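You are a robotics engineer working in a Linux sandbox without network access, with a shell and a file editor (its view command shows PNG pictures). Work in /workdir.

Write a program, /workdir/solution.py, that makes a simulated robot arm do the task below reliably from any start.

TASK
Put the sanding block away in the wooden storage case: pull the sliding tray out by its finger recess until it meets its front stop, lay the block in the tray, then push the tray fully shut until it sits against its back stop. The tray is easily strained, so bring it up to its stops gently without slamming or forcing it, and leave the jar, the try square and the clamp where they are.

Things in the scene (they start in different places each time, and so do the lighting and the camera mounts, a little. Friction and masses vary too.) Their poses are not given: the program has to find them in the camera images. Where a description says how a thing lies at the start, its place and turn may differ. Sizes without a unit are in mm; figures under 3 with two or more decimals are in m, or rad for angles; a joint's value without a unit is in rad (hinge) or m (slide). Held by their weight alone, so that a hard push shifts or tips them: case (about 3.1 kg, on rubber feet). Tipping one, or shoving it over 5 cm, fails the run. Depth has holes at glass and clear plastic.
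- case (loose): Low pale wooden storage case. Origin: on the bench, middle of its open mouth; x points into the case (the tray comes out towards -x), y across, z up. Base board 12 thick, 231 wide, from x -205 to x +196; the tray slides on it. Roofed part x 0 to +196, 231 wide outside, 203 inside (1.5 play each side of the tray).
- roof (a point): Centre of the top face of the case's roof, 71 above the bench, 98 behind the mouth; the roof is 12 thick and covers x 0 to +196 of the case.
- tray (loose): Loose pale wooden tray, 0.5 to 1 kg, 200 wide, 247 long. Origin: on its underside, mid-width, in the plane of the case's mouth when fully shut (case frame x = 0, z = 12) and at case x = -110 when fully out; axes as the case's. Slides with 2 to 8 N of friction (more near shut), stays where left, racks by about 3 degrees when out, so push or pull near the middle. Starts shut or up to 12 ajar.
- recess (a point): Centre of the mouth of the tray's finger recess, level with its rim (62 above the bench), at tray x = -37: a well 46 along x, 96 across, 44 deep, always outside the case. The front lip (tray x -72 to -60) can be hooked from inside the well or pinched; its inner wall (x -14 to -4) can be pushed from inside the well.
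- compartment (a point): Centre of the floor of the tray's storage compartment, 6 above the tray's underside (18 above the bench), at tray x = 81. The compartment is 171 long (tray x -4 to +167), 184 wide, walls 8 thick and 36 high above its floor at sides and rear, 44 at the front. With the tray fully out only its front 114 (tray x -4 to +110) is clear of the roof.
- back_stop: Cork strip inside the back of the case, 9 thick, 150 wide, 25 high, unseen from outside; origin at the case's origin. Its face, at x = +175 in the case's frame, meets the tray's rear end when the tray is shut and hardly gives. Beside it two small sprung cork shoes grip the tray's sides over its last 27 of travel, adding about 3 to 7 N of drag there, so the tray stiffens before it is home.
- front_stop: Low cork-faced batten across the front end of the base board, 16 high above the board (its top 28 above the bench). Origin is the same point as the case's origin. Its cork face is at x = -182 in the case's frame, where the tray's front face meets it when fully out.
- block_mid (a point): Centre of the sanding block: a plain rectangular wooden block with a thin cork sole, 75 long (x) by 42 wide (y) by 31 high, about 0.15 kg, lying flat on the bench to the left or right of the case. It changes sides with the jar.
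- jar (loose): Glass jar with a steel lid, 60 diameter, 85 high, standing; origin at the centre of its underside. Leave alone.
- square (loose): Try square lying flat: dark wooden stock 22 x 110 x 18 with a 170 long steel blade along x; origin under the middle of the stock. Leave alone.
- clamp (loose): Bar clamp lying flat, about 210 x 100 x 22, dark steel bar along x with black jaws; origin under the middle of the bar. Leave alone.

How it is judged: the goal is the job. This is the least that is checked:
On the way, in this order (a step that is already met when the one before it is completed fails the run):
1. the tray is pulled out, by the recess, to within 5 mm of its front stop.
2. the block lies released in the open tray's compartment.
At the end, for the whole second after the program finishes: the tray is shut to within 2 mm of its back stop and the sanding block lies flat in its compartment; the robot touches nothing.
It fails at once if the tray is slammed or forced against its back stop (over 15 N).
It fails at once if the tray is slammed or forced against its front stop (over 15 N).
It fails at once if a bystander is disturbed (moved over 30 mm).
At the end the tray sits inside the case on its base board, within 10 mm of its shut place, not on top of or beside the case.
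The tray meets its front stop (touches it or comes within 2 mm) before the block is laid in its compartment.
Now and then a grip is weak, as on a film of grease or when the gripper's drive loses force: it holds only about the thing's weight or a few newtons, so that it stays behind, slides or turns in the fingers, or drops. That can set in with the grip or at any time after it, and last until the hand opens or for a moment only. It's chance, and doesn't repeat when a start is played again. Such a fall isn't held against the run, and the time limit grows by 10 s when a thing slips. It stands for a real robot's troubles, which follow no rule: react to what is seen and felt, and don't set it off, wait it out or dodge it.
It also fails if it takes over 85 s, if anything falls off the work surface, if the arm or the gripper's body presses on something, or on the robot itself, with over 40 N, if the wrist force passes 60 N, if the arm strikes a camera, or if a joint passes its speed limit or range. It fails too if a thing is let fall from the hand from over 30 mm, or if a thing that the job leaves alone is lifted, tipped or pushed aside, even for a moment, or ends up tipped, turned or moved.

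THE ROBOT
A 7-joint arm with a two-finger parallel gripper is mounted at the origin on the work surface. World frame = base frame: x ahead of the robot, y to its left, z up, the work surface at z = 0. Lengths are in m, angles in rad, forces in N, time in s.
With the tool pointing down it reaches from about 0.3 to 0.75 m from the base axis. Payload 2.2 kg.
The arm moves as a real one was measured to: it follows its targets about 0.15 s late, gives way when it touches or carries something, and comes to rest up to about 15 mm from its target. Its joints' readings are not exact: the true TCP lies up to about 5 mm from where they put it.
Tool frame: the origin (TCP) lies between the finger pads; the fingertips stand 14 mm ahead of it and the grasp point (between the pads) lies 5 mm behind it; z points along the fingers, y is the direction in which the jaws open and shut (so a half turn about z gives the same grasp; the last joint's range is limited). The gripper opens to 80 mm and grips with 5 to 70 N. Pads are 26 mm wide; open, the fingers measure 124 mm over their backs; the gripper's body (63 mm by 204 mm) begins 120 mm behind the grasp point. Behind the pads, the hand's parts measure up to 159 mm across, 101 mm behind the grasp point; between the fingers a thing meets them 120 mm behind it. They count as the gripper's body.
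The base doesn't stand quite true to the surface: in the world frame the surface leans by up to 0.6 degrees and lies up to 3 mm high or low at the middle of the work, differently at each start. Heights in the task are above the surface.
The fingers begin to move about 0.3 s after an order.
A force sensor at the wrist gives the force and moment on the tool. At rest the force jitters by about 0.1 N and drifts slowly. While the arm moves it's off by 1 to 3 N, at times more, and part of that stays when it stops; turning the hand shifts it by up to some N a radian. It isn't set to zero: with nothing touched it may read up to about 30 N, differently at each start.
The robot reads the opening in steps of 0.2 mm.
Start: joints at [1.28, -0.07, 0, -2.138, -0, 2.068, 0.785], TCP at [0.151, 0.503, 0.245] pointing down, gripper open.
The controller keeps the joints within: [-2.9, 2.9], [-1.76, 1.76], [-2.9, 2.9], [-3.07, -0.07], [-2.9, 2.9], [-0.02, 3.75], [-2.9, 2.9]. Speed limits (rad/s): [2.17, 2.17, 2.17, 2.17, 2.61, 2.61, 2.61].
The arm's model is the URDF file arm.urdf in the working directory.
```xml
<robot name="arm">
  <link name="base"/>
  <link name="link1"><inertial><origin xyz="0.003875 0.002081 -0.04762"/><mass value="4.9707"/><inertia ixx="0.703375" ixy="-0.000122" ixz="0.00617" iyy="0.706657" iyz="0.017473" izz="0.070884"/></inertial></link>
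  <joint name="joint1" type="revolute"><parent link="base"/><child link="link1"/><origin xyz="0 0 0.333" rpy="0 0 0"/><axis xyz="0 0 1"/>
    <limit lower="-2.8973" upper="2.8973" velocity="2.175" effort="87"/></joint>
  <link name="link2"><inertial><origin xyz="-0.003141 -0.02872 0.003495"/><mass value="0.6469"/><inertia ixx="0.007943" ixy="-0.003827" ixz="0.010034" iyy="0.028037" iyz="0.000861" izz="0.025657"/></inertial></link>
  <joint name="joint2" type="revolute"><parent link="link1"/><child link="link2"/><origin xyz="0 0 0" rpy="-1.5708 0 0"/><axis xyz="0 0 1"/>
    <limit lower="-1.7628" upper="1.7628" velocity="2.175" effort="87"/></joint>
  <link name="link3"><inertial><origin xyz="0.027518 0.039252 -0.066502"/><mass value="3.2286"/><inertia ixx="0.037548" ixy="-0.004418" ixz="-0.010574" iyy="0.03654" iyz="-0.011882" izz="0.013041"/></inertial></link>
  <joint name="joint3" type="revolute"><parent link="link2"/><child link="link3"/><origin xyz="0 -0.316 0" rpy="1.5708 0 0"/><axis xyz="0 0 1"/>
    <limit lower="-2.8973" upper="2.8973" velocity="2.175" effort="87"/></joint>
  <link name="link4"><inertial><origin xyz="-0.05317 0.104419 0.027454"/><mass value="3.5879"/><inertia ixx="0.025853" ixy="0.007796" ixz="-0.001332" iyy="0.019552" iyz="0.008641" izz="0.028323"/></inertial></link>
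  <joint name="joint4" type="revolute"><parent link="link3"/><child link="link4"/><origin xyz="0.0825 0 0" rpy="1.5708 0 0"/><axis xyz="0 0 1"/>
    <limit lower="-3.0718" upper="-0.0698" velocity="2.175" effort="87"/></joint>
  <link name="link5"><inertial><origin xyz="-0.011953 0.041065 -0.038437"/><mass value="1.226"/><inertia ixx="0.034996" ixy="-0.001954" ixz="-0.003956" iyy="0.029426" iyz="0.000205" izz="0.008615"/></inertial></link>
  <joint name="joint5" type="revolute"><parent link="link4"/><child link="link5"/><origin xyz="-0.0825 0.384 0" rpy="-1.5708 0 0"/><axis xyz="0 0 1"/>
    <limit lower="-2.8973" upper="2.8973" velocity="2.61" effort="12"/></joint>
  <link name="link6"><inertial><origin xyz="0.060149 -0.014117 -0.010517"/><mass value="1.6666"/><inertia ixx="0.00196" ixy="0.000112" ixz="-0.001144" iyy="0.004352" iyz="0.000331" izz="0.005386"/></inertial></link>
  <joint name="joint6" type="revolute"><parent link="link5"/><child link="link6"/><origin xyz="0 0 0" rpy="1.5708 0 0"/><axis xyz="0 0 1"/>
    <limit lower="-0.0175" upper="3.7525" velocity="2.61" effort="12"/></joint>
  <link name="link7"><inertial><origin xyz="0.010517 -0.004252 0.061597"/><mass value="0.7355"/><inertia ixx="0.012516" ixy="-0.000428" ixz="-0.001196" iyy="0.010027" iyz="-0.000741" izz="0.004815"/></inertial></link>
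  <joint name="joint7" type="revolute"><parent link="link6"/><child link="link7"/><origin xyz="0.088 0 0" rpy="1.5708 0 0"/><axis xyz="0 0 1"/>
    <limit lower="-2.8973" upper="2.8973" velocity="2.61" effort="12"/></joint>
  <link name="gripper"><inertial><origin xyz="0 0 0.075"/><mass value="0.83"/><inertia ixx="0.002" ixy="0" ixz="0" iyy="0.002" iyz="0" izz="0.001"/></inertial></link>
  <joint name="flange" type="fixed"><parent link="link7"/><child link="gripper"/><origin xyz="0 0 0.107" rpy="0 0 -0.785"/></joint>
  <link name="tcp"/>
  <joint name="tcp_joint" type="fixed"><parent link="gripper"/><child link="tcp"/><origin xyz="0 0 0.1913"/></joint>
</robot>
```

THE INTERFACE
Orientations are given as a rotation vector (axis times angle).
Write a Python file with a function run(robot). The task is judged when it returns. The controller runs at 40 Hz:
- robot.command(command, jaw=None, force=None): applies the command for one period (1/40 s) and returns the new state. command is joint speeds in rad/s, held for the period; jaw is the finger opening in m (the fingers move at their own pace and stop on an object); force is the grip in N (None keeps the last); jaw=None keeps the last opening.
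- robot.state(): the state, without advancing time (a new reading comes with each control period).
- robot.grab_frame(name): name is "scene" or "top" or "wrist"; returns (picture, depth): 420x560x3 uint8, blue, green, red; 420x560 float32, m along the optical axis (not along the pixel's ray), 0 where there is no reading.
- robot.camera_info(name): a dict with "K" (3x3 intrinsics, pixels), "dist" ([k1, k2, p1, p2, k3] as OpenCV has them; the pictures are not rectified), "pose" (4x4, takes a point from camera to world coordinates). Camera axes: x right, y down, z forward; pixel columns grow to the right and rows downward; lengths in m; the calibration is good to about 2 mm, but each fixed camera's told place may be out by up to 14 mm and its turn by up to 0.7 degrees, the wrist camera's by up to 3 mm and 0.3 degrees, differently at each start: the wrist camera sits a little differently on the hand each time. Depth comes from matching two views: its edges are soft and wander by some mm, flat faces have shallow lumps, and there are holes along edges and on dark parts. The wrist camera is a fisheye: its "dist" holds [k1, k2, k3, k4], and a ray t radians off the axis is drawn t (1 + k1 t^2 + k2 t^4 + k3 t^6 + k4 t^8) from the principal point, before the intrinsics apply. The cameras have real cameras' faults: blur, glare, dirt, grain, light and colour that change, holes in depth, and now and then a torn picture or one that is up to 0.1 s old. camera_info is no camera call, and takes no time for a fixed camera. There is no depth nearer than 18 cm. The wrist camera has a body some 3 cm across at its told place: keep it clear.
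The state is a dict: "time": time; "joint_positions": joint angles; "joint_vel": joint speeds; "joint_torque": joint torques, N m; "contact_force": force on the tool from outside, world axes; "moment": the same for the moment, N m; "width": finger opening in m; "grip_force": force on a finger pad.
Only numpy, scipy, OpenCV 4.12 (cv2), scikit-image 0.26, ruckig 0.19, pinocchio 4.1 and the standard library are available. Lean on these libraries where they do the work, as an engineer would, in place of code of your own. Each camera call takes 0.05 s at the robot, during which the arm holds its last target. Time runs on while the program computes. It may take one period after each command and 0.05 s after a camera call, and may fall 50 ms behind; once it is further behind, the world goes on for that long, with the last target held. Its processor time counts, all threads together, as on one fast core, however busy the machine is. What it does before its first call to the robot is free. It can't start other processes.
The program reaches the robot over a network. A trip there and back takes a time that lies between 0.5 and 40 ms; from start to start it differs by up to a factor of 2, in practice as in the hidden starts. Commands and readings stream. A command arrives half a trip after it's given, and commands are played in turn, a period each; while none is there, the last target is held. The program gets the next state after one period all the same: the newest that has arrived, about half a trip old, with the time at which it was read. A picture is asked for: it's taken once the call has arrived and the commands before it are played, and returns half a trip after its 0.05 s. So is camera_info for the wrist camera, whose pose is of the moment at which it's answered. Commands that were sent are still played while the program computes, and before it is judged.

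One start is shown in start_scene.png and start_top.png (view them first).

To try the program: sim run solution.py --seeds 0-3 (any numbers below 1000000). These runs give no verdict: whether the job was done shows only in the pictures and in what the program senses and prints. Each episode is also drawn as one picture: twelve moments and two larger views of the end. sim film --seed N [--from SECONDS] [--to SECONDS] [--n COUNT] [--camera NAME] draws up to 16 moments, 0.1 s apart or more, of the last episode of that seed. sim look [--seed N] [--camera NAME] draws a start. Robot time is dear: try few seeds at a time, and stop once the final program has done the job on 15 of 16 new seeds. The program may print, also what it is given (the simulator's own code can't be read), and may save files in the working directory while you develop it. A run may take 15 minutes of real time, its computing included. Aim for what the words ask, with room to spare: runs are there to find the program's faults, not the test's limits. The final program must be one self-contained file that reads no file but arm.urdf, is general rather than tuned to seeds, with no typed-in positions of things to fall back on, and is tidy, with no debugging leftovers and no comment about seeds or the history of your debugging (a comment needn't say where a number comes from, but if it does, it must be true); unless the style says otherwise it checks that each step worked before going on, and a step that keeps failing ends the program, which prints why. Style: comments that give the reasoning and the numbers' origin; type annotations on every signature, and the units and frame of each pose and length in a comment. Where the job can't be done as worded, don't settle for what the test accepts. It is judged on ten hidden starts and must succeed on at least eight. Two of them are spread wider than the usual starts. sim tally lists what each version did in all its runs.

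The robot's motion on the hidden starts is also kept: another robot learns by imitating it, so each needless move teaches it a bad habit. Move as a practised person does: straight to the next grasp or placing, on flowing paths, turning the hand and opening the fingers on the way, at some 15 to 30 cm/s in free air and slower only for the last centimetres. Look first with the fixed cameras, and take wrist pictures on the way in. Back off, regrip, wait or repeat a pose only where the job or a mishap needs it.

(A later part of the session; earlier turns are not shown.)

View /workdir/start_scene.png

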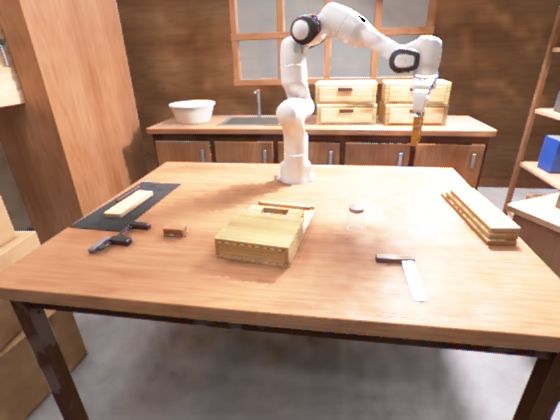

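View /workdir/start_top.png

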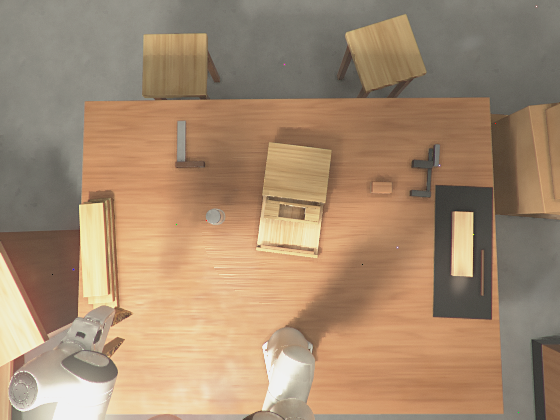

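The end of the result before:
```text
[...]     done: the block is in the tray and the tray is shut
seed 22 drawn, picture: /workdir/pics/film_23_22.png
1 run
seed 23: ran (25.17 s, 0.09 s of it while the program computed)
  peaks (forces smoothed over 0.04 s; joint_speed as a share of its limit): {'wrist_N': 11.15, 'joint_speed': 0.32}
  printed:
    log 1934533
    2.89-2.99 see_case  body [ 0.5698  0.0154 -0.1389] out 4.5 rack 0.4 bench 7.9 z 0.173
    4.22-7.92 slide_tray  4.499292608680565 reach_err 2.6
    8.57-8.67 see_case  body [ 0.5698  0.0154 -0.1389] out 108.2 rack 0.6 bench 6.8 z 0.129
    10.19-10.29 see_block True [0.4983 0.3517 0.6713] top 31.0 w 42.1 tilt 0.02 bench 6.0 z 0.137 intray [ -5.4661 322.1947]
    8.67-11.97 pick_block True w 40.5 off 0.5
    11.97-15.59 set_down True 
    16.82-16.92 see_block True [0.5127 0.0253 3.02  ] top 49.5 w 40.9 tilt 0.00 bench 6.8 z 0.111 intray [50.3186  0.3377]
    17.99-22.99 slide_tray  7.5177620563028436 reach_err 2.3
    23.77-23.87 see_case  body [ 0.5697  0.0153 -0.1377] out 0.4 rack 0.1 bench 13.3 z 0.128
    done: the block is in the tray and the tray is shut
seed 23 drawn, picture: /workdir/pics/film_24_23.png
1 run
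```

```bash
cd /workdir; ls data/r_19*; cat > c1.py <<'E'
import pickle,cv2,numpy as np,sys
ims=[]
for n in sys.argv[1:]:
    d=pickle.load(open(f'data/r_{n}.pkl','rb'))
    ims.append(np.hstack([cv2.resize(v['colour'][100:320,140:400],None,fx=2.4,fy=2.4,interpolation=cv2.INTER_CUBIC) for v in d['views'][2:5]]))
cv2.imwrite('o.png',np.vstack(ims))
E
python3 c1.py 1934723 1934525
```

View /workdir/o.png

View /workdir/pics/film_25_21.png

```text
data/r_1934525.pkl
data/r_1934533.pkl
data/r_1934723.pkl
```

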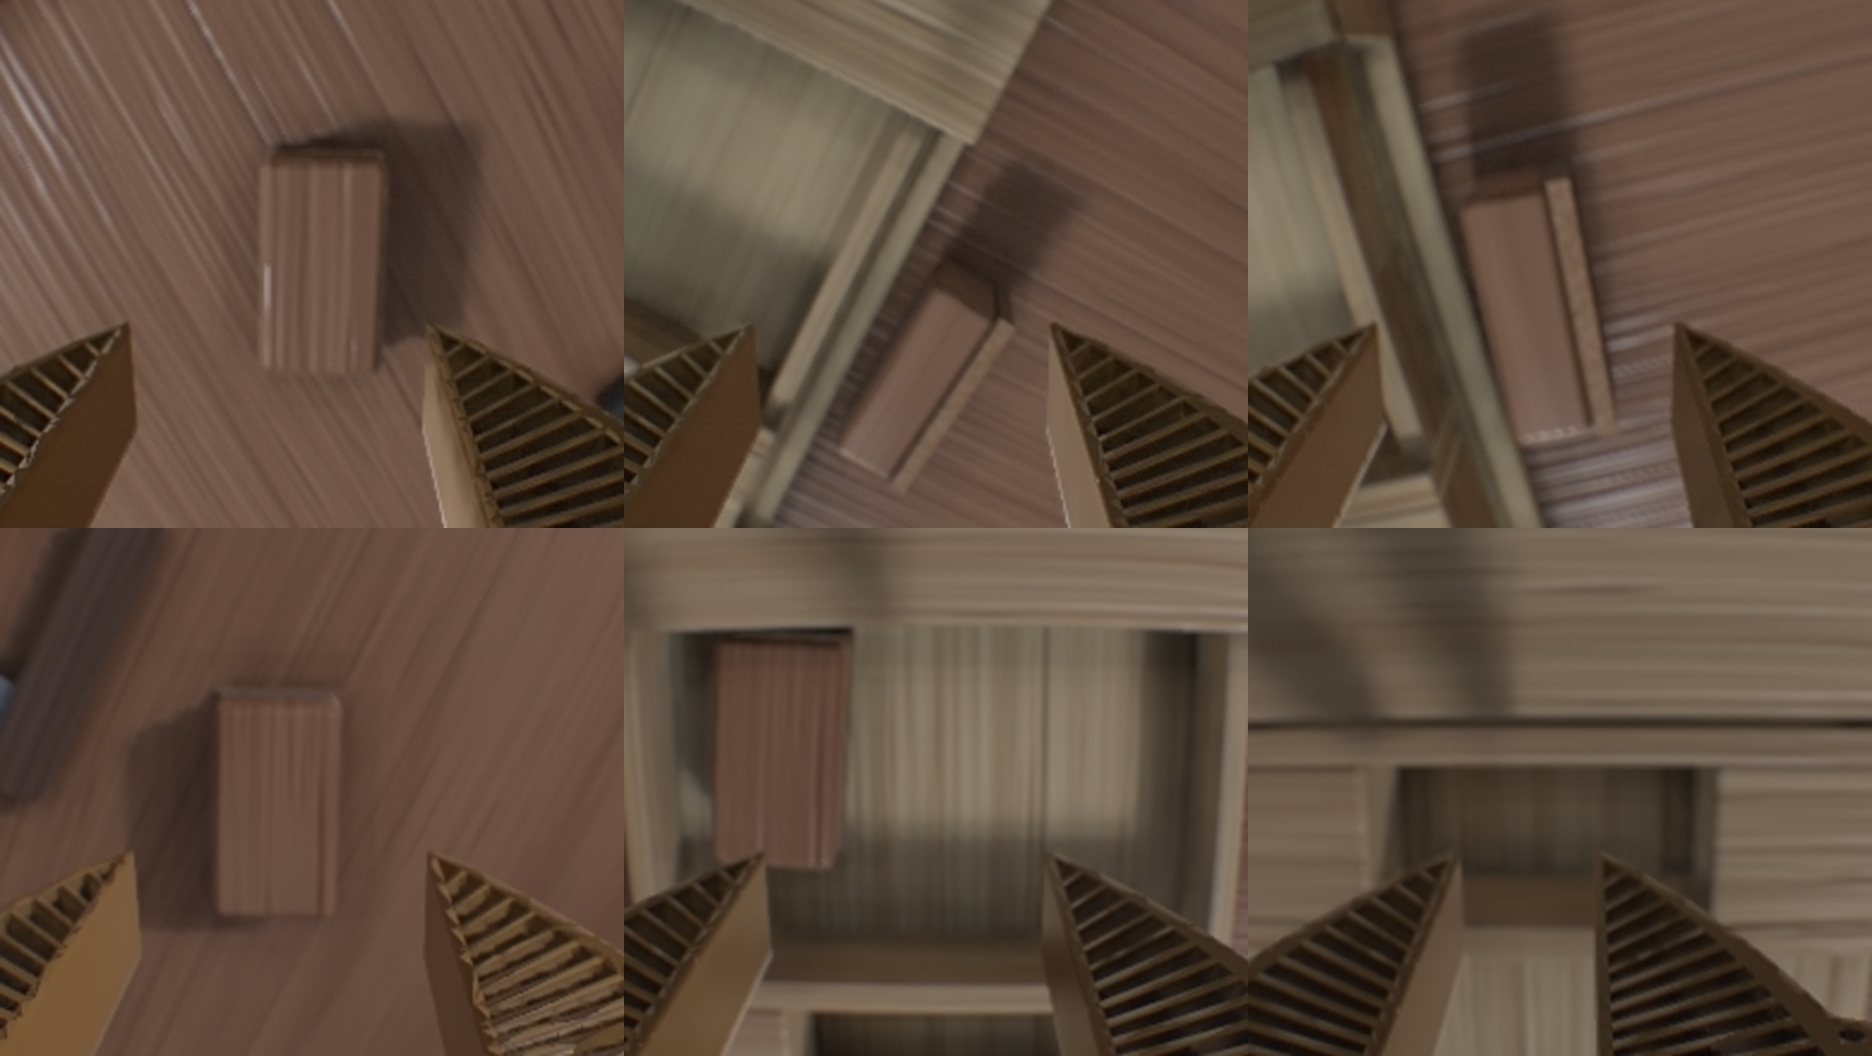

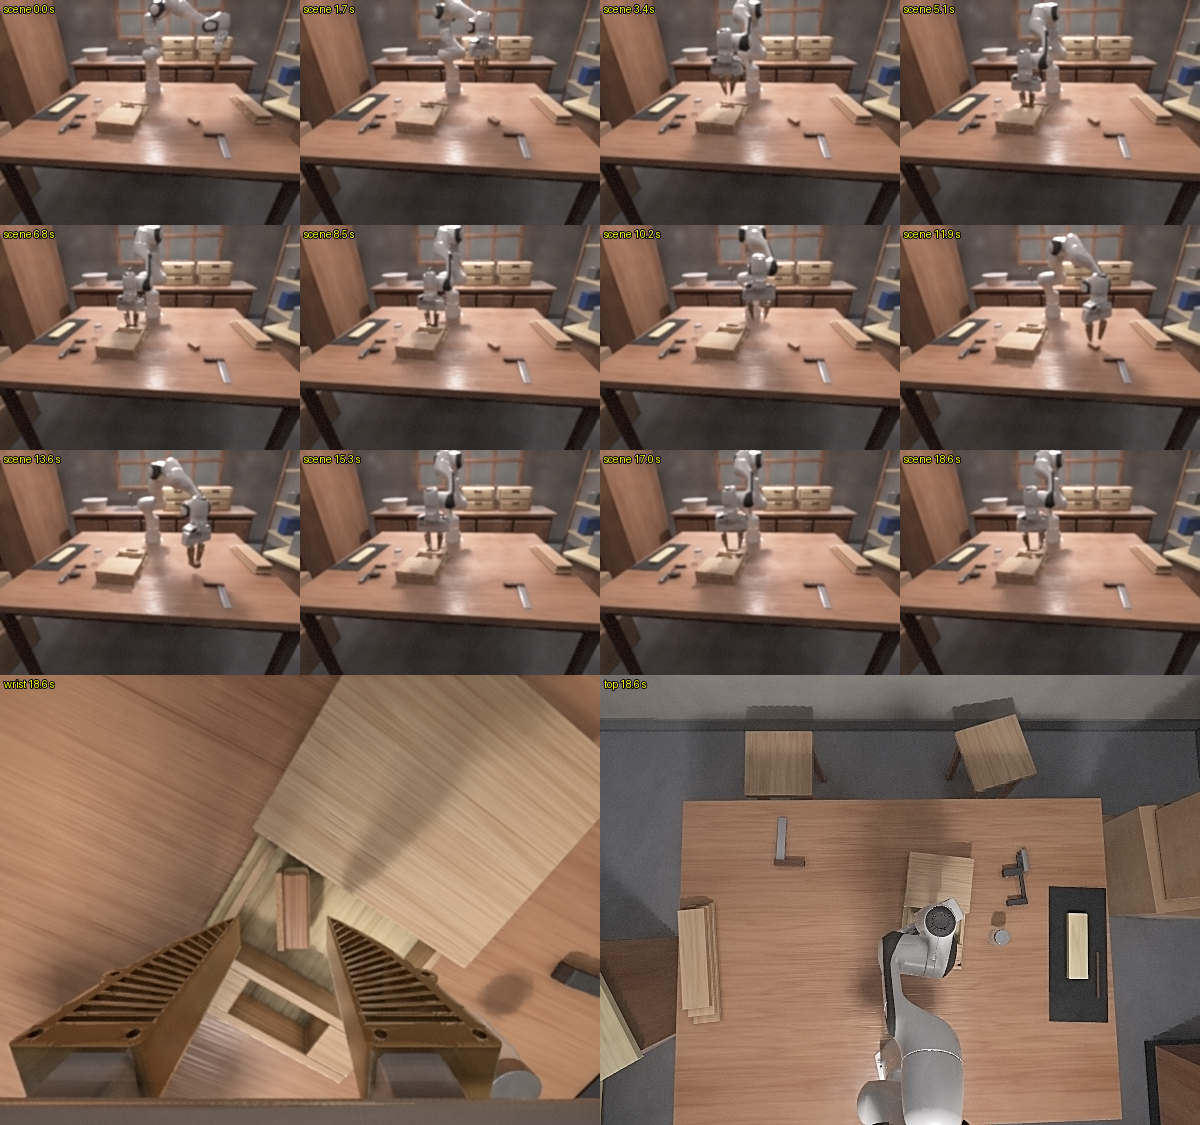

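```bash
cd /workdir; time (seq 100 147 | xargs -P4 -I{} sim look --seed {} --camera top > looks.txt); head -3 looks.txt; python3 - <<'E'
import re,cv2,numpy as np
f=re.findall(r'/workdir/\S+png',open('looks.txt').read());print(len(f),len(set(f)))
ims=[cv2.imread(x) for x in sorted(f)];print(ims[0].shape)
ims=[cv2.resize(i,(560,420))[110:290,130:450] for i in ims]
cv2.imwrite('o.png',np.vstack([np.hstack(ims[i:i+6]) for i in range(0,48,6)]))
E
```

View /workdir/o.png

```text
picture: /workdir/pics/look_3.png
picture: /workdir/pics/look_1.png
picture: /workdir/pics/look_2.png
48 48
(420, 560, 3)

real	0m39.561s
user	0m1.786s
sys	0m0.377s
```

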